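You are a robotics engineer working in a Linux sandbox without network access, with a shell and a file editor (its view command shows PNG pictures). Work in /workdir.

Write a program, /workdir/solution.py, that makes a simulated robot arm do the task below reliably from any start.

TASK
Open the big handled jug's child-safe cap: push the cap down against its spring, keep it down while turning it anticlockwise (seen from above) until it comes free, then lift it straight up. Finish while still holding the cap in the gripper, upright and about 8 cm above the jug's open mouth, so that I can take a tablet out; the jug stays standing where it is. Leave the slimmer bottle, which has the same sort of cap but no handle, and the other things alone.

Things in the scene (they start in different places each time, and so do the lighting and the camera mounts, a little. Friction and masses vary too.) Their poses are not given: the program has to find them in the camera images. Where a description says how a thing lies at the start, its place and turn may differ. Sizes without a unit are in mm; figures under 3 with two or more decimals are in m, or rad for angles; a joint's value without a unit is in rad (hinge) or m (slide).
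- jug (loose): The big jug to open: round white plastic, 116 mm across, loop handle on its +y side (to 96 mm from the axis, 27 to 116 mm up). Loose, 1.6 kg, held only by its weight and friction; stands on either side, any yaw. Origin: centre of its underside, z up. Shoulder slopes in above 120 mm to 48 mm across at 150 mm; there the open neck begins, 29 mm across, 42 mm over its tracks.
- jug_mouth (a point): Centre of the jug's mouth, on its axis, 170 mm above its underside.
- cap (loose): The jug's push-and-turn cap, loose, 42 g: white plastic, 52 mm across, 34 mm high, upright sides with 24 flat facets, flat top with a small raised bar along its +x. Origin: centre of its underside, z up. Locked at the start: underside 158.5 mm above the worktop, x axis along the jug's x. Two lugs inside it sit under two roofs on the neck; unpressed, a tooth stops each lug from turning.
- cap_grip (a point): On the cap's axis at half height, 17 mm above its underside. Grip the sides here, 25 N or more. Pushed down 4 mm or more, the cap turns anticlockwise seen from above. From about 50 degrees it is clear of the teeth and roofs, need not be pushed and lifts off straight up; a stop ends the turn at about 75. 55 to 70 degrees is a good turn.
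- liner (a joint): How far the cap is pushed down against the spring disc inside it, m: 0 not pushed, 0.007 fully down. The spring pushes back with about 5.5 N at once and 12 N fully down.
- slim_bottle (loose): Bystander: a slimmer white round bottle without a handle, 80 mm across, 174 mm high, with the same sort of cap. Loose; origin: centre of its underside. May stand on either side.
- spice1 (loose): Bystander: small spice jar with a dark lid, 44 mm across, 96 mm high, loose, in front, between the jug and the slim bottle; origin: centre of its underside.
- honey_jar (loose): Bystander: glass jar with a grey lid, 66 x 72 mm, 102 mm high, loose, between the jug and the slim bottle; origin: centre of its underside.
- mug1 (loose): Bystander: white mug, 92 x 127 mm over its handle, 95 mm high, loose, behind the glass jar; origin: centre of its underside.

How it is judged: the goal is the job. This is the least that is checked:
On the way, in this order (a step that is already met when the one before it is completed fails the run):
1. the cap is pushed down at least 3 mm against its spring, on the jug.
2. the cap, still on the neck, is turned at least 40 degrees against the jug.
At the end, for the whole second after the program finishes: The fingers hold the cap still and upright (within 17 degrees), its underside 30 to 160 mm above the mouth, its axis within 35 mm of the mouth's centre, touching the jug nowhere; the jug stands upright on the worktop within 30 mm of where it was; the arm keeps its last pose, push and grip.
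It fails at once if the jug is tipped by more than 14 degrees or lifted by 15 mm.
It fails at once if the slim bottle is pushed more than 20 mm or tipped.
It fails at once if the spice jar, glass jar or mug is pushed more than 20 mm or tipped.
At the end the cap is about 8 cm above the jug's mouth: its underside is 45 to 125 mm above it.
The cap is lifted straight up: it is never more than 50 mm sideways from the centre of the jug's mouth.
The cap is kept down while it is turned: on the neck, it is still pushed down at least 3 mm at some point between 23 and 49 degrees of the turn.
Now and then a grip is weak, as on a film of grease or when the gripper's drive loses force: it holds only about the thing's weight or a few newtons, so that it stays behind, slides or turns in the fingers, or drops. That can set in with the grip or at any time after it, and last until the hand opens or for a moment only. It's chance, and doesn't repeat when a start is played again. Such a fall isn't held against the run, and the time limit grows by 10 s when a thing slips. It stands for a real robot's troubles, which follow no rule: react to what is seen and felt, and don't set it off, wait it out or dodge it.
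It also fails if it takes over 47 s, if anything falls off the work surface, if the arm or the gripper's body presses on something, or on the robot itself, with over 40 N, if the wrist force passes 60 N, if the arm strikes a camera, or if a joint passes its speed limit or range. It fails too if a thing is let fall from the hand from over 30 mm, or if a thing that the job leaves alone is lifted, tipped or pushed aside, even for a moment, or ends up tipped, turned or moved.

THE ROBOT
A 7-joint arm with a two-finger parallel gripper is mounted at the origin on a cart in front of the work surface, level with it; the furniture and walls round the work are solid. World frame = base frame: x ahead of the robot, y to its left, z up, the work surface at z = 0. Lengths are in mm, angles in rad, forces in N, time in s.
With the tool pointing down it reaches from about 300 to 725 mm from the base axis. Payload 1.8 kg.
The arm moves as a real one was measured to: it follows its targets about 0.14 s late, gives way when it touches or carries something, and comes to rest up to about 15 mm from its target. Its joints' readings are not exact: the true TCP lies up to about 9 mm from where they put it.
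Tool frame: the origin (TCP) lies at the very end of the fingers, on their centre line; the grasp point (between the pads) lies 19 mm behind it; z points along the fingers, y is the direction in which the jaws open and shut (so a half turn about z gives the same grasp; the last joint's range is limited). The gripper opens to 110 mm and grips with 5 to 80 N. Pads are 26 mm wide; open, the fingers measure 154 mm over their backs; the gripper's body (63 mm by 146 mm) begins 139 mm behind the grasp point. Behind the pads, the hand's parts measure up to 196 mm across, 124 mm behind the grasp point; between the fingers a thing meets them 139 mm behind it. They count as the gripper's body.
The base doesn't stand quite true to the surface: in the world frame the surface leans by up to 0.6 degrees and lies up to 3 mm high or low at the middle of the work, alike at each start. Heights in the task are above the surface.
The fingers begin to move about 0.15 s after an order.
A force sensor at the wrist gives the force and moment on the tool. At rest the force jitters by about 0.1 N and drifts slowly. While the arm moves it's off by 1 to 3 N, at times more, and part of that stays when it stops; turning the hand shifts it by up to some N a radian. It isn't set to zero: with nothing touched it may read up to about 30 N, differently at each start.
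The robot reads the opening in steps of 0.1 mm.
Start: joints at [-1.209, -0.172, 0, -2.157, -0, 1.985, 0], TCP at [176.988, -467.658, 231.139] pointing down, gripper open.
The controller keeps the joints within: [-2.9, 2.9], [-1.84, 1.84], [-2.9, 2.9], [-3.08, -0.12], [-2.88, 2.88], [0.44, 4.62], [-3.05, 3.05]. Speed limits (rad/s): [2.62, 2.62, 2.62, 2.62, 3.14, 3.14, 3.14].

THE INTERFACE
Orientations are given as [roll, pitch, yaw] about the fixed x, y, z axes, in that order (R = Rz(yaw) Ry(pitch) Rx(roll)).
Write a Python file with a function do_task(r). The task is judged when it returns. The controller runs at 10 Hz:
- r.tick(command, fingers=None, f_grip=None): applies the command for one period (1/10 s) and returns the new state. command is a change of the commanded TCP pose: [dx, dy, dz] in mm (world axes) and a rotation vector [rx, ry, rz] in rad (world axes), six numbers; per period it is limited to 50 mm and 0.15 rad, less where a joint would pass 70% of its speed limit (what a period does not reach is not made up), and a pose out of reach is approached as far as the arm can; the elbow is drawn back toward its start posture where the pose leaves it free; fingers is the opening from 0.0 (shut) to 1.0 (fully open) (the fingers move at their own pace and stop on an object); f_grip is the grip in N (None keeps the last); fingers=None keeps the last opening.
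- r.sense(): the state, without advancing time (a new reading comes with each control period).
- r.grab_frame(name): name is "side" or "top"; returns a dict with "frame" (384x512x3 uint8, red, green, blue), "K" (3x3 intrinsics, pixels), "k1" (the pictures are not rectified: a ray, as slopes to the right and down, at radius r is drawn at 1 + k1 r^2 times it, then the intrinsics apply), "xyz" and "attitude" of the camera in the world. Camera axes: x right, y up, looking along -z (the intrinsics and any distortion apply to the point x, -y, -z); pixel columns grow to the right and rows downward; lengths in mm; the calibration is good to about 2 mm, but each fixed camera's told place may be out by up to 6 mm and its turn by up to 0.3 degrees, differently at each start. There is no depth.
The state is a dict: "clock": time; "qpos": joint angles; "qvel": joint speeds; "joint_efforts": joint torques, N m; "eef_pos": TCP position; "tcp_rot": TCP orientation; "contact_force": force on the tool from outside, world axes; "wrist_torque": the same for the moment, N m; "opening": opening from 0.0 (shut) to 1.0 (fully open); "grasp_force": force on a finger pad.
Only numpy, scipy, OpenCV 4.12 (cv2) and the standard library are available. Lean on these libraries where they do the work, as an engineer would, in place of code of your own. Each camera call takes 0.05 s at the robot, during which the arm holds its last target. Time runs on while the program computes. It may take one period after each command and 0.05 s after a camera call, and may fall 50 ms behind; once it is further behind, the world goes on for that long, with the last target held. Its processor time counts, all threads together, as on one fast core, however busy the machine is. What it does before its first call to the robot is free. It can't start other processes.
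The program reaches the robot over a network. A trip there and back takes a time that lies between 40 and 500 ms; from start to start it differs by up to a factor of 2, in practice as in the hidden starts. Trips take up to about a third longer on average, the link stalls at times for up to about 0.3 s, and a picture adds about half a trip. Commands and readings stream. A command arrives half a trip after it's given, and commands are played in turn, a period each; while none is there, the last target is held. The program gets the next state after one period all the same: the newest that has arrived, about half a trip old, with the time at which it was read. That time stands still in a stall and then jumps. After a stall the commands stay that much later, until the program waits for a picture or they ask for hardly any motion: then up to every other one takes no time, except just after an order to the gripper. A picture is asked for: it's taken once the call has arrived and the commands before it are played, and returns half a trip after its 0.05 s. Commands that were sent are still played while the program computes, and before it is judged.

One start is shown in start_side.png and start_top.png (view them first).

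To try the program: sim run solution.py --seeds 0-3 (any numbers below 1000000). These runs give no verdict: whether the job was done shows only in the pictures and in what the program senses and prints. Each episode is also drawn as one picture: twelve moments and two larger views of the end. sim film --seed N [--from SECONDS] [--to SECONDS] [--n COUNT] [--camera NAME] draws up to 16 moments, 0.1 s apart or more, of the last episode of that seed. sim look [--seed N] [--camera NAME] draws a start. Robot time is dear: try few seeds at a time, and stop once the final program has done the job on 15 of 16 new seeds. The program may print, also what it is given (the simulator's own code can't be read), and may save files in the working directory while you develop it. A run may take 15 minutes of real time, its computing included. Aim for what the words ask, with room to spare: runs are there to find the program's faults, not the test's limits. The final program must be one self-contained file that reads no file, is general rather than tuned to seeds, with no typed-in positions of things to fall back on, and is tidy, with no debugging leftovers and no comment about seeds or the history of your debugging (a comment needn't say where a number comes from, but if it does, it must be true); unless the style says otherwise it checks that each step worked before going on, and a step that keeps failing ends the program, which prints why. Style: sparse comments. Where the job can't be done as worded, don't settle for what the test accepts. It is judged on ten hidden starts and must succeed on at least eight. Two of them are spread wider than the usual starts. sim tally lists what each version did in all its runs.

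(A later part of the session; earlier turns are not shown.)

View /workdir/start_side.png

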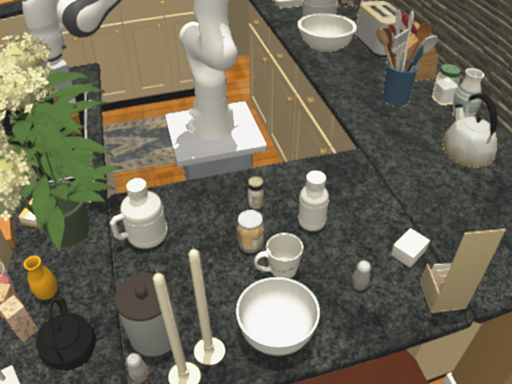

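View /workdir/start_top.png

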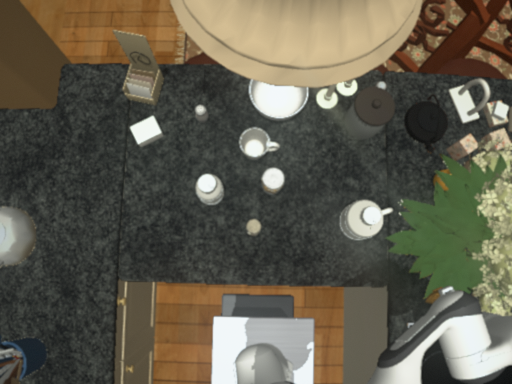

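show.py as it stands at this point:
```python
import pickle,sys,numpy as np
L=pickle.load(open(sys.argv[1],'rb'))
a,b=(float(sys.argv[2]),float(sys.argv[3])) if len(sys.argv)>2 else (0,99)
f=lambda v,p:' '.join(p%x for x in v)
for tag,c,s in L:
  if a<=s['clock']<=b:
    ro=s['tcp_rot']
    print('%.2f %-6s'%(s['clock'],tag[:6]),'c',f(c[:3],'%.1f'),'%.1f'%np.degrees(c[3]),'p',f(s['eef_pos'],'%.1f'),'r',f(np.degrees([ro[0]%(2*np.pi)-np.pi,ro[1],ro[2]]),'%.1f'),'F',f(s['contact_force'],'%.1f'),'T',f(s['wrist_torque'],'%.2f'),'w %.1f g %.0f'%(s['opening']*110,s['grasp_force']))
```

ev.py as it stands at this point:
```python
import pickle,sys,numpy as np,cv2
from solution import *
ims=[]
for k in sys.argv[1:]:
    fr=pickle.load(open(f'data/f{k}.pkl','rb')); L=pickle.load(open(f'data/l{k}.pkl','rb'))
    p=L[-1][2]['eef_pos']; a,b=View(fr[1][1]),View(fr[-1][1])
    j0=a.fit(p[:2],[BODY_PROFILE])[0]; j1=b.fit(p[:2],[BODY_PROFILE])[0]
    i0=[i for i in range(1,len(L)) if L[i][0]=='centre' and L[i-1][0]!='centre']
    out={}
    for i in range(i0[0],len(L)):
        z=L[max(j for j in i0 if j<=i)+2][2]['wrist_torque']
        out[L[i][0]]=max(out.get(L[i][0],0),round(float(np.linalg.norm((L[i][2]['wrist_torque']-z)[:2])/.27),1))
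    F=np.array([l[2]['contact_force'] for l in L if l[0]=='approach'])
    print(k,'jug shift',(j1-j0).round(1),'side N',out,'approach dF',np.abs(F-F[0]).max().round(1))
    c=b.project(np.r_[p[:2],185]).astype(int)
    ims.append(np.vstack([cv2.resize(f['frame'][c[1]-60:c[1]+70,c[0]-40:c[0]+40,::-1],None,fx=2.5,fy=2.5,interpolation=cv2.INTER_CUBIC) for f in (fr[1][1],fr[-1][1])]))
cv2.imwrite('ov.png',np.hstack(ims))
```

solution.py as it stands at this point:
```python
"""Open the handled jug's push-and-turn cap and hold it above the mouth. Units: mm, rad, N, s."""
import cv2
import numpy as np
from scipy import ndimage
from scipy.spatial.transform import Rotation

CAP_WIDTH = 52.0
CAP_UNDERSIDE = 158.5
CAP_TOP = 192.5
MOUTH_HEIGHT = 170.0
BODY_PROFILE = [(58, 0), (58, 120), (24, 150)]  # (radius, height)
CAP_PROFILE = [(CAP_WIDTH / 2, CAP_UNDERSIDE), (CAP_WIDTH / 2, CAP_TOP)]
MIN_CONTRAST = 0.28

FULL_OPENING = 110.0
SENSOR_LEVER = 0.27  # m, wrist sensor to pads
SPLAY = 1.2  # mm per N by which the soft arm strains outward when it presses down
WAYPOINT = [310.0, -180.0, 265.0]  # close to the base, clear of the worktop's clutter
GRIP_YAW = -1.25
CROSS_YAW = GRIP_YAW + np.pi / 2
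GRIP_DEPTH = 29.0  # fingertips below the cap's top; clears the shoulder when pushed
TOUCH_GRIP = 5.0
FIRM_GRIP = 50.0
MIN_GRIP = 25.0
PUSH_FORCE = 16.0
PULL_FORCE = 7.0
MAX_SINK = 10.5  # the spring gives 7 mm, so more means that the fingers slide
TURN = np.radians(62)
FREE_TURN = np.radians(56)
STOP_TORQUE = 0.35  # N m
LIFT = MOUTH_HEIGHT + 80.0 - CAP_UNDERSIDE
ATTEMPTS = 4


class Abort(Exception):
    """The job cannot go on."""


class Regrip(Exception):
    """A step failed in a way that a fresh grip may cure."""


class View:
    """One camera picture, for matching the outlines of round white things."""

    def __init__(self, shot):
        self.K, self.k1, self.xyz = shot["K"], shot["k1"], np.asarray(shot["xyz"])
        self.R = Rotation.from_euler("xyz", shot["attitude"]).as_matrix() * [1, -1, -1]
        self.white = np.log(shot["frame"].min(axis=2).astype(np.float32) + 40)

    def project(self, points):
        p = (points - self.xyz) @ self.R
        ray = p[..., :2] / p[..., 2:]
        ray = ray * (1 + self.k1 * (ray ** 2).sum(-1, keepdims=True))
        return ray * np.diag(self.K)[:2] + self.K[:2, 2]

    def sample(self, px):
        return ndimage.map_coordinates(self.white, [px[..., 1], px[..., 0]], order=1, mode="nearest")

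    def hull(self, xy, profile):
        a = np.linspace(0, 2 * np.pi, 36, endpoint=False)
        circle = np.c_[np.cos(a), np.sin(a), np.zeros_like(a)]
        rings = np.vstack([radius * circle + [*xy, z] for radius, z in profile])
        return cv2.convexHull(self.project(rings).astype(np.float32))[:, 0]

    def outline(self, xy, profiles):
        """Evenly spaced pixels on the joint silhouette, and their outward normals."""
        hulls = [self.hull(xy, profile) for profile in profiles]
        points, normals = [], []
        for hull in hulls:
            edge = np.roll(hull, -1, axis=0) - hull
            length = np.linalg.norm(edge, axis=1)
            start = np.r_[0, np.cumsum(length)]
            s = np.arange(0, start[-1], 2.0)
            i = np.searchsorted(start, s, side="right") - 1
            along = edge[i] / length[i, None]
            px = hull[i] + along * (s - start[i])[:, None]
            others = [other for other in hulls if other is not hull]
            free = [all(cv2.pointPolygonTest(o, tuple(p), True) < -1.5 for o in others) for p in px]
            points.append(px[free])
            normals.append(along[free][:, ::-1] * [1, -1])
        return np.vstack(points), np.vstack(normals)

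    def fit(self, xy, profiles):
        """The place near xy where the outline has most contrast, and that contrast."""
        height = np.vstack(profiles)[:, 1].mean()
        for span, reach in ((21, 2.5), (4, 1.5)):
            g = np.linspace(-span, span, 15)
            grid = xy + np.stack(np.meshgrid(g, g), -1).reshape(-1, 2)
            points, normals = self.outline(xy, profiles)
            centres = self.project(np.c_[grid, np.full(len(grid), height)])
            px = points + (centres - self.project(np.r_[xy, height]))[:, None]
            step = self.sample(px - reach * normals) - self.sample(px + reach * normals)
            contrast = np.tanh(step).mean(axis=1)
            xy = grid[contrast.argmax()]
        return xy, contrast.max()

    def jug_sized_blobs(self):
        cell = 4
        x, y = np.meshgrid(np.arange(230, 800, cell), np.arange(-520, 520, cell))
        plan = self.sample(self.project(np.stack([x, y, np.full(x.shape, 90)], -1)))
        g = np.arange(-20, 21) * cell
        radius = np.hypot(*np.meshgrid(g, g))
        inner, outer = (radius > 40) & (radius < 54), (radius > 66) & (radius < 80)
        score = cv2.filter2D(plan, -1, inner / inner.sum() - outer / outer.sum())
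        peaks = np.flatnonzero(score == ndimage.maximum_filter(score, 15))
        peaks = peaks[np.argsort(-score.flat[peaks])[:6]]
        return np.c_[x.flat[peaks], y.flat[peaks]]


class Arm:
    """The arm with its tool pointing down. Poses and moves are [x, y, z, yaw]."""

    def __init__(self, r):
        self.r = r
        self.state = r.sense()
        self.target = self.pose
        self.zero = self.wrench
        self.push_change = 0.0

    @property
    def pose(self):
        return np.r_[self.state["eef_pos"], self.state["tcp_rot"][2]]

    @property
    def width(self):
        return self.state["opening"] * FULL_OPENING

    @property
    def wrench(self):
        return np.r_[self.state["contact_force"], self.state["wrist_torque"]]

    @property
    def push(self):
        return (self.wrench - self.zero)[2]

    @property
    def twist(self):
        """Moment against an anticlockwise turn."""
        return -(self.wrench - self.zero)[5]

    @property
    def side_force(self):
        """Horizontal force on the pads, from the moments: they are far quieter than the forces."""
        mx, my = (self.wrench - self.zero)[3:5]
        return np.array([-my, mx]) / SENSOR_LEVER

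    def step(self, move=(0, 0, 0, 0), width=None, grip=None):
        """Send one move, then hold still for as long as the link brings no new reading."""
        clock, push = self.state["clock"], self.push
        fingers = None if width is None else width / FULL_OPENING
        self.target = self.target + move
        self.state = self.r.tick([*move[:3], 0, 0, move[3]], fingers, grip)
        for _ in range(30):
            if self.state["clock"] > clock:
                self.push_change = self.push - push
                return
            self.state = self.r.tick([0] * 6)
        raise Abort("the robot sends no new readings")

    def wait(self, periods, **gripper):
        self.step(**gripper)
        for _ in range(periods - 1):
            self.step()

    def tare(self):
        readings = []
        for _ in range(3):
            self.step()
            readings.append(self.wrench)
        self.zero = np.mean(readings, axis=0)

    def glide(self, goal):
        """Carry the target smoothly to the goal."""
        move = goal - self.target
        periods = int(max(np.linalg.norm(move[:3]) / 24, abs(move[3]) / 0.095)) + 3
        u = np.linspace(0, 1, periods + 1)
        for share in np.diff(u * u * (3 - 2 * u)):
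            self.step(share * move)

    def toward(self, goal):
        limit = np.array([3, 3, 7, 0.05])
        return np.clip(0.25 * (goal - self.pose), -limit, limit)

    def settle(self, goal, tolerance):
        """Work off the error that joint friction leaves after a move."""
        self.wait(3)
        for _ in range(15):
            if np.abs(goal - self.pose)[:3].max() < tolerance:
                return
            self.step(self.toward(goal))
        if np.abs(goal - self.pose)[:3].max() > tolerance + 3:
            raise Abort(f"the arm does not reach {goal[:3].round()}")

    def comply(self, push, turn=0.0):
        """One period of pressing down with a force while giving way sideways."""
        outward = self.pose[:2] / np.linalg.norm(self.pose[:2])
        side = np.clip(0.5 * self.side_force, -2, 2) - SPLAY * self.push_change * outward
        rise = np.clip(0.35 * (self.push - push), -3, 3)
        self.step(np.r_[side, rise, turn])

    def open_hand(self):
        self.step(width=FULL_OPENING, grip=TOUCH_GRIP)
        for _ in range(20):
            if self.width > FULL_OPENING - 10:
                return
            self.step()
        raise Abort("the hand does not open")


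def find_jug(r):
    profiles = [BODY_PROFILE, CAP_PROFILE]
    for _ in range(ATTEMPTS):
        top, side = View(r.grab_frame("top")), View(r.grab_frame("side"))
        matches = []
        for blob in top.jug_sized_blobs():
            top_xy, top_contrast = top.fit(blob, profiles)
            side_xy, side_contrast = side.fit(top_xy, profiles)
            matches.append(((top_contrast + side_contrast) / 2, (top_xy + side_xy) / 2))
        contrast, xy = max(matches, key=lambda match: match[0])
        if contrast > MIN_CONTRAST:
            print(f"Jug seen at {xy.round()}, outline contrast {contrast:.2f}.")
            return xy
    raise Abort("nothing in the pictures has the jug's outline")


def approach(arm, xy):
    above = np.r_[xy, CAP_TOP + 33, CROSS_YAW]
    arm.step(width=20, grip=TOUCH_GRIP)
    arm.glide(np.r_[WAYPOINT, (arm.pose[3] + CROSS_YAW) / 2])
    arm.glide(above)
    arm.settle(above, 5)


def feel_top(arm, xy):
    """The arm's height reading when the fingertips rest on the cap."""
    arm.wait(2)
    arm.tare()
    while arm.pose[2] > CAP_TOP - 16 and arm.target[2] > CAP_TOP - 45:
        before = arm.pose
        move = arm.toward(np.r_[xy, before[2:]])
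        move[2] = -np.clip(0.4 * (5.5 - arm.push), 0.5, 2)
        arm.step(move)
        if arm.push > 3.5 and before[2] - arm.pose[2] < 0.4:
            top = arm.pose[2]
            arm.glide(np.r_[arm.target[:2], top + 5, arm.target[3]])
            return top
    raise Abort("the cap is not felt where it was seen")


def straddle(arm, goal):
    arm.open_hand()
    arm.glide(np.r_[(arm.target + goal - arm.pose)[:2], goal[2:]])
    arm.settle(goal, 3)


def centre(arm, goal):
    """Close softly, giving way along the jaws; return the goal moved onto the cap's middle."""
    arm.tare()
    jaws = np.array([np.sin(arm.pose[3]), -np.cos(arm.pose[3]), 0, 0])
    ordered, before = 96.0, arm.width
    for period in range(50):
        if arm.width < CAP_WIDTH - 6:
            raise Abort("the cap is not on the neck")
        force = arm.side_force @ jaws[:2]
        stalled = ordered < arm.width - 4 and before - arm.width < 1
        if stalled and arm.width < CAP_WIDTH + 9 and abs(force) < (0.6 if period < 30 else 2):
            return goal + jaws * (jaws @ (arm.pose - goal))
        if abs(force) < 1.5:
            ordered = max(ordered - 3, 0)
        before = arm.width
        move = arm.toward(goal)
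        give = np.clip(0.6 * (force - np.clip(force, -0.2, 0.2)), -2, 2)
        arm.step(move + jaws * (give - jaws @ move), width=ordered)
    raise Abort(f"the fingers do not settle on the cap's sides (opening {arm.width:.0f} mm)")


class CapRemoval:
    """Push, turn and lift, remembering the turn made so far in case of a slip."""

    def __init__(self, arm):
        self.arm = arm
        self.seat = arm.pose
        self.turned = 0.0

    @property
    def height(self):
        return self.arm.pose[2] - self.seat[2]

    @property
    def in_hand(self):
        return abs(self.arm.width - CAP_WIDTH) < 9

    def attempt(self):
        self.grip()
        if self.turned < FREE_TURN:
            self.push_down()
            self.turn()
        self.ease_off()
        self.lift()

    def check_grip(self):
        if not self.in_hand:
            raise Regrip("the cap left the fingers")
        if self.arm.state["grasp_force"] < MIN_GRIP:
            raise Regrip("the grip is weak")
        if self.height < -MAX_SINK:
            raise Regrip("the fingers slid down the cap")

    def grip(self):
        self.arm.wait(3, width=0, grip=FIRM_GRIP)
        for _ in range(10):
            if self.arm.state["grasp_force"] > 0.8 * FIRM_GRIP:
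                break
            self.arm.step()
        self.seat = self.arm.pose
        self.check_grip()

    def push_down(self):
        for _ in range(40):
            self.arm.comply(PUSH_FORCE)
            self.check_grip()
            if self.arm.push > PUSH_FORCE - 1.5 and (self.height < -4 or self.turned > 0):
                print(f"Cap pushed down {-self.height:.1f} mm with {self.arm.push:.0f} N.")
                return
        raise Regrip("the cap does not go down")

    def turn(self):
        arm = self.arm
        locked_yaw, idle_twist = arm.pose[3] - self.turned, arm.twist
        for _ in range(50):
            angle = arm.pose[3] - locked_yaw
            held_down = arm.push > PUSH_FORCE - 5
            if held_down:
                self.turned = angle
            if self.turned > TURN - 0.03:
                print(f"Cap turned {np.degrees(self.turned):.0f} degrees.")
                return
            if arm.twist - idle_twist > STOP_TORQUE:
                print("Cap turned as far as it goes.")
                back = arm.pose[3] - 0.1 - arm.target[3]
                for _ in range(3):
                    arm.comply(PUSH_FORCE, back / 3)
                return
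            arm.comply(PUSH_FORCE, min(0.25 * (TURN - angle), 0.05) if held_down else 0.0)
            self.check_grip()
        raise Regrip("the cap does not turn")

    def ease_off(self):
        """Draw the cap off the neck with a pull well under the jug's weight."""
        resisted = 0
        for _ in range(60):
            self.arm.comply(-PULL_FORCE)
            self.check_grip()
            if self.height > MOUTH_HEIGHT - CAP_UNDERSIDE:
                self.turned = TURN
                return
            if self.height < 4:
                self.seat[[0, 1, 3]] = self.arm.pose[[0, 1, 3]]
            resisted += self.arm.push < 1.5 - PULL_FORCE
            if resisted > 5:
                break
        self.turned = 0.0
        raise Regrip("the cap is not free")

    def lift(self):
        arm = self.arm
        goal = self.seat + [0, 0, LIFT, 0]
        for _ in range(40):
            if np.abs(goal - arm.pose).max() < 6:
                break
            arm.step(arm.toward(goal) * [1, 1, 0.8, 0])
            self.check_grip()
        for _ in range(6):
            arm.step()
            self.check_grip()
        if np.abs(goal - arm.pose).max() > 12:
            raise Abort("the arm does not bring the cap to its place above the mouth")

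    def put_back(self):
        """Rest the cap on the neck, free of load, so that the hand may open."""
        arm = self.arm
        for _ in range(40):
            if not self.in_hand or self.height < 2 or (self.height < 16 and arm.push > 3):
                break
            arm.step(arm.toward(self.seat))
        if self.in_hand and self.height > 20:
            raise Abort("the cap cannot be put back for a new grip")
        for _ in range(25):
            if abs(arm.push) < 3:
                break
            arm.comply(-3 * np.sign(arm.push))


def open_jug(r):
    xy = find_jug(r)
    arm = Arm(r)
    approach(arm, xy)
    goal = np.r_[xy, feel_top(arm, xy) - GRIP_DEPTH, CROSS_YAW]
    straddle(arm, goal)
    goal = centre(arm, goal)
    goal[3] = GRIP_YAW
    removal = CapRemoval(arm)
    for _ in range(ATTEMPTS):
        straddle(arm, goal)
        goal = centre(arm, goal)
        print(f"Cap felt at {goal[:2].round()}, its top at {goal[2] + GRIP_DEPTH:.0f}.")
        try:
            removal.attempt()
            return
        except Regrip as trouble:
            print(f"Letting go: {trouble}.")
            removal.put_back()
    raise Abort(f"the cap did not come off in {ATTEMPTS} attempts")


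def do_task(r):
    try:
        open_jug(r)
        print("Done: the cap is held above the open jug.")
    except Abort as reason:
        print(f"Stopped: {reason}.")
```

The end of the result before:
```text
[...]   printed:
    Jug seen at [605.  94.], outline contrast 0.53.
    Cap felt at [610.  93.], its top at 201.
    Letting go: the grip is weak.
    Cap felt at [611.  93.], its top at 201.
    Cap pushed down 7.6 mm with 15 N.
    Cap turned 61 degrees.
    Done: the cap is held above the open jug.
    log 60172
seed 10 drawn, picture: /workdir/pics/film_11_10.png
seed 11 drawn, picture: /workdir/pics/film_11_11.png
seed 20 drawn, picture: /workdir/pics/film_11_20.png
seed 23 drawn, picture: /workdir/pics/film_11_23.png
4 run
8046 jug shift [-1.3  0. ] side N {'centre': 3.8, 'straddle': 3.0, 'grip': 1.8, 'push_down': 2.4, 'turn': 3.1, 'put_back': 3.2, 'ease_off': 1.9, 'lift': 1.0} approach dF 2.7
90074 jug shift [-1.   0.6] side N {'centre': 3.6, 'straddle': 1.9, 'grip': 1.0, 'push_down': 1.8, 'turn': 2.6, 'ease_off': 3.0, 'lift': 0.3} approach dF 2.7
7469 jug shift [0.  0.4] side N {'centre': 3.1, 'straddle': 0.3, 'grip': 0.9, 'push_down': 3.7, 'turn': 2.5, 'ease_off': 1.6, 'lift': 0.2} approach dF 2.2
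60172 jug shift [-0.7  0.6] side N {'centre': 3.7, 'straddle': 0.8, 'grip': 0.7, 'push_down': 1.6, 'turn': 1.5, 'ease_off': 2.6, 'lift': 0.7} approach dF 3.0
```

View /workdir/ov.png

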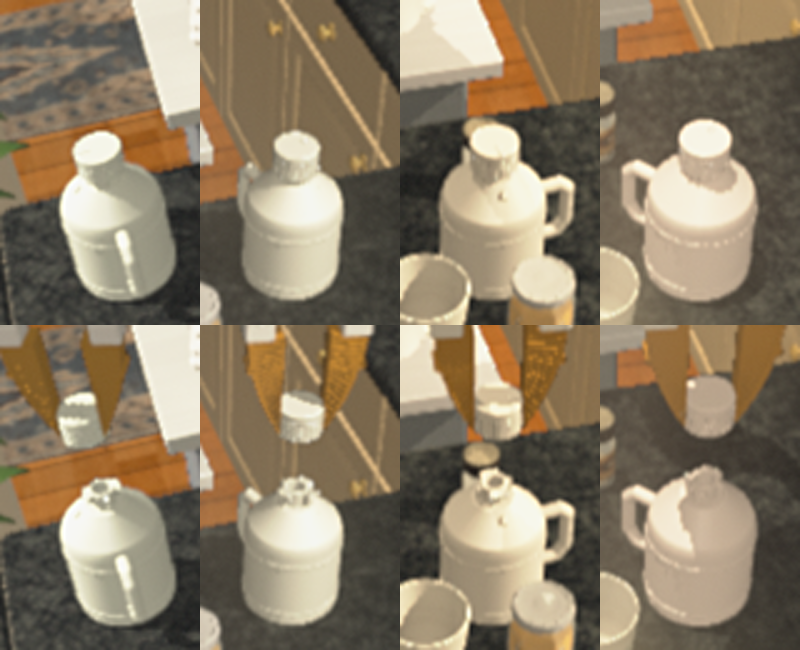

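```bash
cd /workdir; python3 show.py data/l8046.pkl | awk '/ grip /&&!s{s=NR} s&&NR<s+62'; for k in 90074 60172; do echo; python3 show.py data/l$k.pkl | grep -m13 -B10 -A4 ' grip '; done; sim tally
```

```text
15.22 grip   c 410.5 -257.7 177.5 -72.2 p 411.6 -257.6 169.0 r 0.1 0.5 -71.5 F 6.7 -1.6 0.5 T -0.05 -0.57 -0.00 w 51.8 g 1
15.32 grip   c 410.5 -257.7 177.5 -72.2 p 412.0 -257.2 169.2 r 0.1 0.5 -71.4 F 5.2 -1.3 -0.7 T -0.19 -0.09 0.03 w 49.4 g 36
15.42 grip   c 410.5 -257.7 177.5 -72.2 p 412.0 -257.2 169.2 r 0.1 0.5 -71.4 F 5.5 -1.1 -0.8 T -0.06 -0.17 0.03 w 49.1 g 50
15.52 push_d c 410.8 -257.8 174.5 -72.2 p 412.0 -257.2 169.2 r 0.1 0.5 -71.5 F 5.4 -1.2 -1.0 T -0.06 -0.18 0.03 w 49.1 g 50
15.62 push_d c 411.2 -258.0 171.5 -72.2 p 412.0 -257.2 169.2 r 0.1 0.5 -71.5 F 5.3 -1.2 -1.1 T -0.09 -0.17 0.04 w 49.1 g 50
15.72 push_d c 411.5 -258.1 168.5 -72.2 p 412.0 -257.2 169.2 r 0.1 0.5 -71.5 F 5.4 -1.1 -1.0 T -0.11 -0.16 0.03 w 49.1 g 50
15.82 push_d c 411.5 -258.2 165.5 -72.2 p 411.9 -257.2 169.1 r 0.1 0.5 -71.5 F 5.6 -1.3 -0.2 T -0.18 -0.25 0.03 w 49.1 g 50
15.92 push_d c 411.1 -258.0 162.5 -72.2 p 412.0 -257.2 168.9 r 0.1 0.5 -71.5 F 4.8 -1.1 2.4 T -0.07 0.01 0.03 w 49.1 g 50
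16.02 push_d c 408.3 -256.4 159.5 -72.2 p 412.0 -257.2 168.9 r 0.1 0.5 -71.5 F 4.3 -0.7 4.4 T 0.12 0.21 0.03 w 49.1 g 50
16.12 push_d c 405.8 -254.9 156.5 -72.2 p 411.9 -257.2 168.7 r 0.2 0.5 -71.5 F 4.2 -0.3 6.6 T 0.22 0.31 0.03 w 49.1 g 50
16.22 push_d c 402.8 -253.1 153.5 -72.2 p 411.9 -257.2 167.7 r 0.2 0.4 -71.5 F 4.9 -0.3 7.0 T 0.18 0.21 0.02 w 49.1 g 50
16.32 push_d c 401.8 -252.4 150.5 -72.2 p 412.0 -257.2 165.8 r 0.3 0.3 -71.5 F 4.2 -0.7 9.2 T 0.13 0.16 0.02 w 49.1 g 50
16.42 push_d c 399.2 -250.8 147.8 -72.2 p 412.1 -257.2 163.9 r 0.4 0.2 -71.5 F 5.1 -1.5 10.4 T 0.13 0.18 0.02 w 49.1 g 50
16.52 push_d c 397.6 -249.7 145.4 -72.2 p 412.1 -257.2 162.6 r 0.5 0.1 -71.5 F 5.2 -1.1 11.9 T 0.09 0.08 0.02 w 49.1 g 50
16.62 push_d c 395.7 -248.5 143.7 -72.2 p 412.1 -257.2 162.0 r 0.7 -0.1 -71.5 F 6.2 -1.0 12.3 T 0.00 -0.08 0.02 w 49.1 g 50
16.72 push_d c 395.4 -248.3 142.0 -72.2 p 412.2 -257.2 161.6 r 0.9 -0.4 -71.5 F 6.0 -1.0 14.1 T -0.02 -0.11 0.02 w 49.1 g 50
16.82 push_d c 393.6 -247.1 141.0 -72.2 p 412.2 -257.2 161.7 r 1.1 -0.6 -71.5 F 6.4 -1.7 13.8 T -0.13 -0.27 0.02 w 49.1 g 50
16.92 push_d c 394.3 -247.5 139.9 -72.2 p 412.2 -257.2 161.7 r 1.2 -0.8 -71.5 F 6.6 -1.9 14.2 T -0.18 -0.39 0.02 w 49.1 g 50
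17.02 push_d c 394.5 -247.5 138.9 -72.2 p 412.2 -257.2 161.7 r 1.4 -1.0 -71.5 F 6.5 -1.8 14.6 T -0.19 -0.37 0.02 w 49.1 g 50
17.12 push_d c 394.6 -247.5 138.1 -72.2 p 412.3 -257.2 161.7 r 1.4 -1.1 -71.5 F 6.2 -1.6 15.2 T -0.14 -0.28 0.02 w 49.1 g 50
17.22 push_d c 394.4 -247.4 137.5 -72.2 p 412.3 -257.3 161.7 r 1.5 -1.1 -71.5 F 6.1 -1.8 15.9 T -0.11 -0.20 0.02 w 49.1 g 50
17.32 turn   c 393.9 -247.1 137.2 -69.3 p 412.3 -257.3 161.7 r 1.5 -1.1 -71.5 F 6.0 -1.3 16.4 T -0.09 -0.16 0.03 w 49.1 g 50
17.42 turn   c 393.7 -246.9 136.9 -66.4 p 412.3 -257.2 161.7 r 1.5 -1.1 -71.4 F 5.9 -2.2 16.3 T -0.25 -0.08 0.02 w 49.1 g 50
17.52 turn   c 393.8 -247.4 136.7 -63.6 p 412.3 -256.9 161.7 r 1.5 -1.2 -70.2 F 5.5 -2.4 16.6 T -0.26 -0.02 -0.00 w 49.1 g 50
17.62 turn   c 393.3 -247.6 136.6 -60.7 p 412.2 -256.5 161.7 r 1.4 -1.2 -68.0 F 6.1 -2.2 17.2 T -0.17 -0.05 0.01 w 49.1 g 50
17.72 turn   c 392.7 -247.5 136.7 -57.8 p 412.1 -256.1 161.7 r 1.4 -1.3 -65.4 F 5.9 -1.8 17.0 T -0.12 -0.06 0.01 w 49.1 g 50
17.82 turn   c 392.9 -247.8 136.7 -55.0 p 412.1 -256.1 161.7 r 1.4 -1.3 -62.7 F 5.8 -1.8 16.8 T -0.13 -0.14 0.00 w 49.1 g 50
17.92 turn   c 393.2 -248.1 136.7 -52.1 p 411.9 -256.0 161.5 r 1.4 -1.4 -59.9 F 8.5 -2.5 4.6 T -0.24 -0.89 0.04 w 48.4 g 37
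18.02 turn   c 407.2 -256.3 133.7 -52.1 p 411.9 -256.0 158.9 r 1.4 -1.6 -57.0 F 6.8 -3.2 12.0 T -0.47 -0.78 0.01 w 48.0 g 50
18.12 turn   c 401.0 -252.4 131.9 -49.2 p 412.1 -256.1 158.0 r 1.4 -1.8 -54.8 F 5.4 -1.9 13.0 T -0.21 -0.21 0.01 w 48.0 g 50
18.22 put_ba c 400.2 -252.1 134.9 -49.2 p 412.1 -256.2 157.5 r 1.3 -1.8 -53.3 F 4.3 -1.3 16.5 T -0.03 0.11 0.00 w 48.0 g 50
18.32 put_ba c 396.4 -249.9 137.9 -49.2 p 412.1 -256.2 157.5 r 1.2 -1.8 -51.6 F 5.1 -1.8 16.4 T -0.10 -0.07 0.01 w 48.0 g 50
18.42 put_ba c 396.5 -250.1 140.9 -49.2 p 412.1 -256.2 157.5 r 1.2 -1.9 -50.9 F 5.1 -1.4 15.8 T -0.13 -0.12 0.01 w 48.0 g 50
18.52 put_ba c 397.1 -250.7 143.9 -49.2 p 412.2 -256.2 157.6 r 1.2 -1.9 -50.6 F 5.6 -1.6 14.5 T -0.17 -0.21 0.02 w 48.0 g 50
18.62 put_ba c 398.7 -251.8 146.9 -49.2 p 412.2 -256.2 157.6 r 1.2 -1.9 -50.5 F 5.9 -1.6 12.9 T -0.19 -0.29 0.03 w 48.0 g 50
18.72 put_ba c 400.8 -253.1 149.9 -49.2 p 412.2 -256.2 157.8 r 1.2 -1.9 -50.4 F 5.5 -1.8 12.2 T -0.12 -0.19 0.03 w 48.0 g 50
18.82 put_ba c 401.7 -253.7 152.9 -49.2 p 412.2 -256.2 158.6 r 1.2 -1.8 -50.4 F 5.2 -1.6 11.1 T -0.11 -0.11 0.03 w 48.0 g 50
18.92 put_ba c 402.9 -254.6 155.9 -49.2 p 412.2 -256.2 160.2 r 1.1 -1.7 -50.3 F 5.5 -1.4 9.6 T -0.13 -0.10 0.03 w 48.0 g 50
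19.02 put_ba c 404.5 -255.7 158.9 -49.2 p 412.1 -256.2 161.6 r 1.1 -1.6 -50.3 F 7.5 -2.9 2.7 T -0.56 -0.74 0.02 w 47.9 g 50
19.12 stradd c 404.5 -255.7 158.9 -49.2 p 412.1 -256.2 161.6 r 1.1 -1.6 -50.3 F 7.0 -2.5 2.7 T -0.49 -0.66 0.03 w 49.9 g 4
19.22 stradd c 404.5 -255.7 158.9 -49.2 p 412.1 -256.1 161.6 r 1.1 -1.6 -50.3 F 7.6 -2.5 2.1 T -0.48 -0.76 0.02 w 50.8 g 5
19.32 stradd c 404.5 -255.7 158.9 -49.2 p 410.6 -255.2 161.0 r 1.0 -1.3 -50.3 F 5.7 -2.1 1.5 T 0.02 0.02 0.07 w 62.2 g 0
19.42 stradd c 404.5 -255.7 158.9 -49.2 p 407.1 -252.9 159.5 r 0.8 -0.6 -50.2 F 4.5 -0.8 1.5 T 0.03 0.06 0.06 w 97.8 g 0
19.52 stradd c 404.5 -255.7 158.9 -49.2 p 406.1 -252.3 158.6 r 0.7 -0.4 -50.2 F 4.8 -0.9 1.1 T 0.01 0.01 0.06 w 108.5 g 0
19.62 stradd c 404.7 -256.0 159.5 -50.5 p 405.9 -252.2 158.3 r 0.7 -0.3 -50.2 F 4.8 -1.2 1.2 T -0.00 0.01 0.06 w 109.8 g 0
19.72 stradd c 405.5 -256.8 161.0 -53.7 p 405.9 -252.2 158.2 r 0.7 -0.3 -50.2 F 5.0 -0.9 0.8 T -0.00 -0.00 0.06 w 109.9 g 0
19.82 stradd c 406.4 -257.8 163.0 -58.0 p 405.8 -252.3 158.2 r 0.7 -0.3 -50.6 F 4.9 -1.3 1.6 T -0.01 0.01 0.06 w 110.0 g 0
19.92 stradd c 407.5 -258.9 165.2 -62.8 p 405.7 -252.3 158.3 r 0.7 -0.3 -52.8 F 5.3 -1.1 1.4 T 0.00 0.00 0.05 w 110.0 g 0
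20.02 stradd c 408.4 -260.0 167.2 -67.2 p 406.0 -252.5 159.2 r 0.7 -0.2 -56.4 F 5.9 -0.8 0.7 T -0.01 0.01 0.05 w 110.0 g 0
20.12 stradd c 409.1 -260.7 168.7 -70.4 p 406.8 -253.0 161.2 r 0.7 -0.2 -60.6 F 5.2 -1.5 0.5 T -0.01 -0.01 0.04 w 110.0 g 0
20.22 stradd c 409.4 -261.0 169.3 -71.6 p 407.9 -253.6 163.8 r 0.8 -0.2 -64.6 F 5.3 -1.0 0.5 T -0.01 -0.02 0.02 w 110.0 g 0
20.32 stradd c 409.4 -261.0 169.3 -71.6 p 408.9 -254.3 166.0 r 0.8 -0.2 -67.8 F 4.7 -0.2 1.6 T -0.01 -0.03 0.02 w 110.0 g 0
20.42 stradd c 409.4 -261.0 169.3 -71.6 p 409.5 -254.7 167.3 r 0.8 -0.2 -69.5 F 4.2 -0.8 0.9 T -0.02 -0.02 0.02 w 110.0 g 0
20.52 stradd c 409.4 -261.0 169.3 -71.6 p 409.7 -254.8 167.7 r 0.9 -0.2 -70.2 F 5.1 -1.0 1.0 T -0.01 -0.02 0.02 w 110.0 g 0
20.62 centre c 409.4 -261.0 169.3 -71.6 p 409.7 -254.7 167.6 r 0.8 -0.1 -70.5 F 5.1 -1.1 0.9 T -0.01 -0.02 0.02 w 110.0 g 0
20.72 centre c 409.4 -261.0 169.3 -71.6 p 409.6 -254.7 167.3 r 0.8 -0.1 -70.6 F 5.0 -1.2 0.8 T -0.01 -0.02 0.02 w 110.0 g 0
20.82 centre c 409.4 -261.0 169.3 -71.6 p 409.6 -254.7 167.1 r 0.8 -0.1 -70.6 F 5.3 -1.0 0.7 T -0.01 -0.01 0.02 w 110.0 g 0
20.92 centre c 409.7 -261.8 169.8 -71.9 p 409.5 -254.7 167.1 r 0.8 -0.1 -70.7 F 4.9 -1.3 1.1 T -0.01 -0.02 0.02 w 110.0 g 0
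21.02 centre c 410.0 -262.5 170.4 -72.1 p 409.6 -254.7 167.1 r 0.8 -0.1 -70.7 F 5.1 -1.4 0.9 T -0.01 -0.01 0.03 w 110.0 g 0
21.12 centre c 410.2 -263.3 170.9 -72.3 p 409.8 -254.9 167.4 r 0.8 -0.1 -70.9 F 5.3 -1.1 0.8 T -0.01 -0.02 0.03 w 100.2 g 0
21.22 centre c 410.5 -264.0 171.4 -72.5 p 410.1 -255.3 168.0 r 0.8 -0.1 -71.1 F 4.9 -1.3 0.6 T -0.00 -0.02 0.03 w 91.8 g 0
21.32 centre c 410.7 -264.6 171.7 -72.7 p 410.5 -255.9 168.6 r 0.8 -0.1 -71.3 F 4.9 -0.7 1.4 T -0.00 -0.02 0.02 w 88.1 g 0

15.07 centre c 403.6 181.6 171.8 -71.8 p 402.2 181.4 169.0 r -0.3 0.3 -72.0 F -2.9 2.5 -2.2 T 0.18 -0.31 -0.01 w 66.6 g 0
15.18 centre c 404.2 181.4 171.9 -71.7 p 403.5 181.8 169.3 r -0.1 0.4 -72.1 F -2.7 2.7 -2.5 T 0.18 -0.38 -0.01 w 63.6 g 0
15.28 centre c 405.0 181.2 171.8 -71.6 p 404.7 182.2 169.7 r 0.1 0.5 -72.1 F -2.3 2.8 -2.7 T 0.24 -0.51 -0.02 w 60.6 g 1
15.38 centre c 406.1 181.2 171.6 -71.5 p 405.8 182.6 170.0 r 0.3 0.5 -72.1 F -1.5 3.3 -4.0 T 0.32 -0.71 -0.02 w 57.6 g 1
15.47 centre c 407.7 181.2 171.4 -71.4 p 407.1 183.0 170.3 r 0.5 0.6 -72.1 F -1.1 3.3 -4.8 T 0.42 -0.94 -0.02 w 54.6 g 1
15.57 centre c 409.7 181.5 171.1 -71.2 p 407.4 183.1 170.0 r 0.5 0.6 -72.2 F -1.3 3.4 -3.9 T 0.41 -0.79 -0.01 w 54.2 g 1
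15.68 centre c 411.5 181.6 170.8 -71.1 p 407.7 183.1 169.8 r 0.5 0.6 -72.2 F -2.0 3.3 -3.1 T 0.37 -0.53 -0.01 w 54.0 g 1
15.78 centre c 412.8 181.6 170.6 -71.0 p 408.0 183.1 169.6 r 0.5 0.6 -72.1 F -2.9 2.6 -3.0 T 0.26 -0.26 -0.02 w 54.0 g 0
15.88 centre c 413.4 181.4 170.5 -70.8 p 408.6 182.8 169.4 r 0.5 0.6 -72.1 F -3.4 2.0 -2.5 T 0.12 -0.12 -0.01 w 54.0 g 0
15.97 centre c 413.6 181.2 170.4 -70.7 p 409.1 182.3 168.9 r 0.4 0.6 -72.0 F -3.3 2.6 -2.8 T 0.10 -0.05 -0.01 w 54.0 g 0
16.07 grip   c 413.6 181.2 170.4 -70.7 p 410.0 182.3 168.9 r 0.4 0.6 -71.9 F -3.3 3.1 -2.9 T 0.22 -0.17 -0.02 w 51.5 g 1
16.18 grip   c 413.6 181.2 170.4 -70.7 p 410.3 182.4 168.7 r 0.4 0.6 -71.9 F -4.2 2.5 -0.6 T 0.05 0.24 -0.01 w 49.2 g 40
16.27 grip   c 413.6 181.2 170.4 -70.7 p 410.3 182.4 168.7 r 0.4 0.6 -71.8 F -3.5 2.5 -2.3 T 0.14 -0.05 -0.02 w 48.6 g 28
16.38 grip   c 413.6 181.2 170.4 -70.7 p 410.4 182.3 168.8 r 0.4 0.6 -71.8 F -3.3 2.8 -2.5 T 0.11 -0.09 -0.02 w 51.3 g 2
16.48 grip   c 413.6 181.2 170.4 -70.7 p 410.4 182.2 168.7 r 0.4 0.6 -71.8 F -3.8 2.3 -2.8 T 0.09 -0.07 -0.03 w 51.4 g 2
16.57 grip   c 413.6 181.2 170.4 -70.7 p 410.5 182.0 168.7 r 0.4 0.6 -71.8 F -3.4 2.4 -2.6 T 0.10 -0.08 -0.01 w 51.4 g 2
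16.68 grip   c 413.6 181.2 170.4 -70.7 p 410.5 182.0 168.7 r 0.4 0.6 -71.8 F -3.4 2.6 -2.5 T 0.10 -0.09 -0.02 w 51.4 g 2
16.77 grip   c 413.6 181.2 170.4 -70.7 p 410.5 182.0 168.7 r 0.4 0.6 -71.8 F -3.5 2.5 -2.6 T 0.09 -0.09 -0.02 w 51.4 g 2
16.88 grip   c 413.6 181.2 170.4 -70.7 p 410.5 182.0 168.7 r 0.4 0.6 -71.7 F -3.4 2.4 -2.7 T 0.09 -0.09 -0.02 w 51.4 g 2
16.98 grip   c 413.6 181.2 170.4 -70.7 p 410.5 182.0 168.7 r 0.4 0.6 -71.7 F -3.3 2.6 -2.7 T 0.09 -0.09 -0.02 w 51.4 g 2
17.07 grip   c 413.6 181.2 170.4 -70.7 p 410.5 182.0 168.7 r 0.4 0.6 -71.7 F -3.5 2.3 -2.6 T 0.09 -0.10 -0.02 w 51.4 g 2
17.18 grip   c 413.6 181.2 170.4 -70.7 p 410.5 182.0 168.7 r 0.4 0.6 -71.7 F -3.6 2.5 -2.6 T 0.10 -0.09 -0.02 w 51.4 g 2
17.27 grip   c 413.6 181.2 170.4 -70.7 p 410.5 182.0 168.7 r 0.4 0.6 -71.7 F -3.5 2.5 -2.8 T 0.10 -0.10 -0.02 w 51.4 g 2
17.38 stradd c 413.6 181.2 170.4 -70.7 p 410.5 182.0 168.7 r 0.4 0.6 -71.7 F -3.6 2.6 -2.6 T 0.09 -0.08 -0.02 w 50.7 g 5
17.48 stradd c 413.6 181.2 170.4 -70.7 p 410.5 182.0 168.7 r 0.4 0.6 -71.7 F -3.4 2.5 -2.6 T 0.10 -0.08 -0.01 w 50.7 g 5
17.57 stradd c 413.6 181.2 170.4 -70.7 p 410.5 181.9 168.7 r 0.4 0.6 -71.7 F -3.7 2.3 -2.9 T 0.02 0.01 -0.02 w 70.4 g 0
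17.68 stradd c 413.6 181.2 170.4 -70.7 p 410.5 181.7 168.6 r 0.4 0.6 -71.7 F -3.5 2.1 -2.8 T 0.02 0.00 -0.02 w 102.8 g 0

14.64 centre c 601.5 94.3 177.5 -72.7 p 604.6 92.2 169.7 r -0.5 -0.7 -71.8 F 1.6 8.0 4.6 T -0.03 0.14 -0.28 w 67.2 g 0
14.74 centre c 601.6 94.0 178.0 -72.7 p 604.6 92.3 169.7 r -0.5 -0.7 -71.8 F 1.9 8.4 4.5 T 0.07 0.01 -0.28 w 64.2 g 0
14.84 centre c 602.0 93.7 178.5 -72.6 p 605.1 92.7 169.8 r -0.4 -0.7 -71.8 F 3.2 9.1 4.2 T 0.21 -0.38 -0.26 w 61.2 g 1
14.94 centre c 603.3 93.7 179.0 -72.6 p 606.3 93.3 170.3 r -0.2 -0.7 -71.7 F 3.4 8.8 4.3 T 0.20 -0.53 -0.26 w 58.2 g 1
15.04 centre c 604.8 93.7 179.3 -72.6 p 607.5 93.6 170.8 r -0.0 -0.7 -71.7 F 4.7 9.1 3.0 T 0.36 -0.77 -0.25 w 55.2 g 1
15.14 centre c 606.9 94.0 179.5 -72.5 p 608.0 93.8 171.1 r 0.1 -0.7 -71.7 F 4.4 8.6 2.4 T 0.26 -0.74 -0.27 w 54.2 g 1
15.24 centre c 608.9 94.2 179.7 -72.5 p 608.2 93.8 171.3 r 0.1 -0.7 -71.7 F 3.6 9.0 2.1 T 0.31 -0.58 -0.26 w 54.0 g 1
15.34 centre c 610.6 94.4 179.8 -72.5 p 608.7 93.9 171.8 r 0.2 -0.7 -71.7 F 1.9 8.3 3.8 T 0.10 -0.05 -0.28 w 54.0 g 0
15.44 centre c 611.1 94.1 179.8 -72.5 p 609.3 93.6 172.8 r 0.2 -0.7 -71.8 F 1.3 8.5 4.7 T -0.01 0.13 -0.28 w 54.0 g 0
15.54 centre c 611.2 93.8 179.5 -72.4 p 609.8 93.1 174.1 r 0.2 -0.7 -71.8 F 1.6 7.8 4.3 T -0.03 0.17 -0.28 w 54.0 g 0
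15.64 grip   c 611.2 93.8 179.5 -72.4 p 610.3 92.7 175.1 r 0.3 -0.7 -71.9 F 1.6 8.0 4.8 T 0.07 -0.02 -0.28 w 52.1 g 0
15.74 grip   c 611.2 93.8 179.5 -72.4 p 610.7 92.6 175.4 r 0.3 -0.7 -71.9 F 1.8 8.0 4.1 T 0.02 0.08 -0.29 w 49.4 g 25
15.84 grip   c 611.2 93.8 179.5 -72.4 p 610.6 92.7 175.4 r 0.3 -0.6 -71.9 F 1.7 8.0 3.8 T -0.02 0.10 -0.27 w 48.8 g 50
15.94 push_d c 611.7 93.9 176.5 -72.4 p 610.6 92.8 175.4 r 0.3 -0.6 -71.9 F 2.0 8.0 4.3 T 0.01 -0.01 -0.27 w 49.9 g 11
16.04 stradd c 611.7 93.9 176.5 -72.4 p 610.6 92.9 175.4 r 0.3 -0.6 -71.9 F 1.9 7.7 4.4 T -0.00 -0.01 -0.27 w 49.9 g 10
16.14 stradd c 611.7 93.9 176.5 -72.4 p 610.6 92.9 175.2 r 0.3 -0.6 -71.9 F 1.9 7.9 5.2 T -0.03 0.00 -0.29 w 50.6 g 5
16.24 stradd c 611.7 93.9 176.5 -72.4 p 610.5 92.9 175.2 r 0.3 -0.6 -71.9 F 1.5 7.8 4.7 T -0.05 0.19 -0.28 w 59.6 g 0
--
18.34 centre c 611.9 92.0 176.1 -71.0 p 609.4 92.5 170.1 r -0.1 -0.4 -71.9 F 1.4 7.9 4.7 T -0.05 0.16 -0.28 w 73.2 g 0
18.44 centre c 611.9 91.9 176.5 -70.9 p 609.7 92.6 170.3 r -0.1 -0.4 -71.8 F 1.3 8.1 4.7 T -0.05 0.15 -0.28 w 70.2 g 0
18.54 centre c 611.9 91.9 176.9 -70.9 p 610.0 92.6 170.7 r -0.1 -0.4 -71.8 F 1.4 7.7 4.6 T -0.05 0.16 -0.27 w 67.2 g 0
18.64 centre c 611.9 91.9 177.1 -70.9 p 610.3 92.6 171.0 r -0.0 -0.4 -71.7 F 1.2 7.7 4.2 T -0.05 0.16 -0.28 w 64.2 g 0
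18.74 centre c 611.9 91.9 177.3 -70.8 p 610.6 92.7 171.3 r 0.0 -0.4 -71.7 F 1.5 7.9 4.4 T -0.05 0.16 -0.28 w 61.2 g 0
18.84 centre c 611.9 91.9 177.4 -70.8 p 610.8 92.7 171.5 r 0.0 -0.4 -71.6 F 1.3 7.8 4.3 T -0.05 0.16 -0.27 w 58.2 g 0
18.94 centre c 611.9 92.0 177.4 -70.8 p 610.9 92.7 171.7 r 0.1 -0.4 -71.6 F 1.3 7.6 4.7 T -0.05 0.16 -0.28 w 55.2 g 0
19.04 centre c 611.9 92.0 177.4 -70.8 p 611.0 92.8 171.7 r 0.1 -0.4 -71.6 F 1.0 7.7 4.3 T -0.06 0.23 -0.27 w 52.2 g 0
19.14 centre c 611.9 92.0 177.4 -70.9 p 611.0 92.8 171.7 r 0.1 -0.4 -71.6 F 1.2 7.7 4.6 T -0.07 0.18 -0.27 w 50.7 g 5
19.24 centre c 611.9 92.1 177.4 -70.9 p 611.0 92.8 171.7 r 0.1 -0.4 -71.6 F 1.1 7.6 4.8 T -0.07 0.19 -0.27 w 50.7 g 5
19.34 grip   c 611.9 92.1 177.4 -70.9 p 611.0 92.8 171.7 r 0.1 -0.4 -71.6 F 1.2 7.8 4.8 T -0.07 0.19 -0.28 w 50.7 g 5
19.44 grip   c 611.9 92.1 177.4 -70.9 p 611.0 92.8 171.8 r 0.1 -0.4 -71.6 F 1.3 7.7 4.6 T -0.07 0.16 -0.27 w 47.7 g 50
19.54 grip   c 611.9 92.1 177.4 -70.9 p 611.0 92.8 171.8 r 0.1 -0.4 -71.6 F 1.1 7.8 4.7 T -0.07 0.16 -0.27 w 47.7 g 50
19.64 push_d c 611.7 92.0 174.4 -70.9 p 611.0 92.8 171.8 r 0.1 -0.4 -71.6 F 1.2 7.7 4.5 T -0.08 0.17 -0.27 w 47.7 g 50
19.74 push_d c 611.9 92.0 171.4 -70.9 p 611.0 92.8 171.8 r 0.1 -0.4 -71.6 F 1.4 7.7 4.6 T -0.07 0.17 -0.28 w 47.7 g 50
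19.84 push_d c 611.8 91.9 168.4 -70.9 p 611.0 92.8 171.8 r 0.1 -0.4 -71.6 F 1.3 7.7 4.9 T -0.07 0.18 -0.27 w 47.7 g 50
19.94 push_d c 611.4 91.8 165.4 -70.9 p 611.0 92.8 171.7 r 0.1 -0.4 -71.6 F 1.0 7.7 6.2 T -0.07 0.25 -0.28 w 47.7 g 50
version 1, grab.py: 4 runs, on seeds 0-3; peak wrist force 0 N, highest fall 0 mm, largest shift of a thing to be left alone 0 mm
version 2, exp1.py: 1 runs, on seeds 3; peak wrist force 19 N, highest fall 0 mm, largest shift of a thing to be left alone 0 mm
version 3, dev.py: 2 runs, on seeds 0-1; peak wrist force 18 N, highest fall 0 mm, largest shift of a thing to be left alone 0 mm
version 4, dev.py: 4 runs, on seeds 10-11,20,23; peak wrist force 17 N, highest fall 0 mm, largest shift of a thing to be left alone 0 mm
The program as it stands hasn't run.
Traceback (most recent call last):
  File "/workdir/show.py", line 8, in <module>
    print('%.2f %-6s'%(s['clock'],tag[:6]),'c',f(c[:3],'%.1f'),'%.1f'%np.degrees(c[3]),'p',f(s['eef_pos'],'%.1f'),'r',f(np.degrees([ro[0]%(2*np.pi)-np.pi,ro[1],ro[2]]),'%.1f'),'F',f(s['contact_force'],'%.1f'),'T',f(s['wrist_torque'],'%.2f'),'w %.1f g %.0f'%(s['opening']*110,s['grasp_force']))
    ~~~~~^^^^^^^^^^^^^^^^^^^^^^^^^^^^^^^^^^^^^^^^^^^^^^^^^^^^^^^^^^^^^^^^^^^^^^^^^^^^^^^^^^^^^^^^^^^^^^^^^^^^^^^^^^^^^^^^^^^^^^^^^^^^^^^^^^^^^^^^^^^^^^^^^^^^^^^^^^^^^^^^^^^^^^^^^^^^^^^^^^^^^^^^^^^^^^^^^^^^^^^^^^^^^^^^^^^^^^^^^^^^^^^^^^^^^^^^^^^^^^^^^^^^^^^^^^^^^^^^^^^^^^^^^^^^^^^^^^^^^^^^^^^^
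BrokenPipeError: [Errno 32] Broken pipe
```

```bash
cd /workdir; python3 - <<'E'
s=open('solution.py').read()
s=s.replace('''        if abs(force) < 1.5:
            ordered = max(ordered - 3, 0)
''','''        ordered = max(ordered - np.interp(abs(force), [0.4, 1.6], [3, 0]), 0)
''').replace("ordered < arm.width - 4","ordered < arm.width - 7").replace("0.6 * (force - np","0.7 * (force - np")
open('solution.py','w').write(s)
E
mk(){ cat solution.py harness.txt > fault.py; cat >> fault.py; sim run fault.py --seeds $1 | grep -v -e drawn -e printed| tee -a out.txt; }; rm out.txt
echo WEAK IN AIR; mk 30 <<'E'
def _fault(s,tag,c,f,g):
    if tag=='lift' and s.n[tag]==12: g=5
    return c,f,g
E
echo DROP HIGH; mk 31 <<'E'
def _fault(s,tag,c,f,g):
    if tag=='lift' and s.n[tag]==15: f=53/110; s.mem['t']=len(s.L)
    if len(s.L)==s.mem.get('t',-9)+3 and f is None: f=0
    return c,f,g
E
echo STAYS; mk 32 <<'E'
def _fault(s,tag,c,f,g):
    if tag=='lift' and s.n[tag]==2: f=53/110; s.mem['t']=len(s.L)
    if len(s.L)==s.mem.get('t',-9)+3 and f is None: f=0
    return c,f,g
E
echo UNDERTURN; mk 33 <<'E'
def _fault(s,tag,c,f,g):
    global TURN
    TURN=np.radians(62 if 'ease_off' in s.n else 35)
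    return c,f,g
E
python3 ev.py $(awk '/ log /{print $2}' out.txt)
```

View /workdir/ov.png

```text
WEAK IN AIR
seed 30: ran (35.74 s)
  peaks (forces smoothed over 0.04 s; joint_speed as a share of its limit): {'wrist_N': 17.09, 'joint_speed': 0.38}
    Jug seen at [443. 115.], outline contrast 0.55.
    Cap felt at [450. 119.], its top at 199.
    Cap pushed down 7.5 mm with 16 N.
    Cap turned 61 degrees.
    Letting go: the grip is weak.
    Cap felt at [449. 119.], its top at 199.
    Done: the cap is held above the open jug.
    log 99906
1 run
DROP HIGH
seed 31: ran (34.49 s)
  peaks (forces smoothed over 0.04 s; joint_speed as a share of its limit): {'wrist_N': 16.58, 'joint_speed': 0.39}
    Jug seen at [493. 207.], outline contrast 0.55.
    Cap felt at [498. 211.], its top at 199.
    Cap pushed down 7.5 mm with 16 N.
    Cap turned 62 degrees.
    Letting go: the grip is weak.
    Cap felt at [499. 211.], its top at 199.
    Done: the cap is held above the open jug.
    log 61783
1 run
STAYS
seed 32: ran (33.64 s)
  peaks (forces smoothed over 0.04 s; joint_speed as a share of its limit): {'wrist_N': 16.67, 'joint_speed': 0.39}
    Jug seen at [479. 231.], outline contrast 0.50.
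    Cap felt at [483. 226.], its top at 199.
    Cap pushed down 7.5 mm with 15 N.
    Cap turned 62 degrees.
    Letting go: the grip is weak.
    Cap felt at [483. 226.], its top at 199.
    Done: the cap is held above the open jug.
    log 42254
1 run
UNDERTURN
seed 33: ran (37.63 s)
  peaks (forces smoothed over 0.04 s; joint_speed as a share of its limit): {'wrist_N': 16.61, 'joint_speed': 0.38}
    Jug seen at [ 618. -121.], outline contrast 0.52.
    Cap felt at [ 625. -119.], its top at 201.
    Cap pushed down 7.7 mm with 15 N.
    Cap turned 34 degrees.
    Letting go: the cap is not free.
    Cap felt at [ 624. -120.], its top at 201.
    Cap pushed down 4.2 mm with 15 N.
    Cap turned 60 degrees.
    Done: the cap is held above the open jug.
    log 39192
1 run
99906 jug shift [0. 0.] side N {'centre': 2.0, 'straddle': 3.7, 'grip': 0.6, 'push_down': 2.3, 'turn': 3.0, 'ease_off': 3.1, 'lift': 1.1, 'put_back': 1.1} approach dF 3.5
61783 jug shift [0. 0.] side N {'centre': 2.5, 'straddle': 0.4, 'grip': 0.3, 'push_down': 2.4, 'turn': 1.5, 'ease_off': 2.5, 'lift': 0.3, 'put_back': 0.3} approach dF 2.2
42254 jug shift [ 1.1 -0.6] side N {'centre': 2.3, 'straddle': 1.2, 'grip': 0.7, 'push_down': 3.9, 'turn': 1.9, 'ease_off': 2.9, 'lift': 0.3, 'put_back': 0.7} approach dF 3.5
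39192 jug shift [-1.7 -1.1] side N {'centre': 4.8, 'straddle': 1.6, 'grip': 0.6, 'push_down': 2.3, 'turn': 1.5, 'ease_off': 3.0, 'put_back': 2.0, 'lift': 1.1} approach dF 2.6
```

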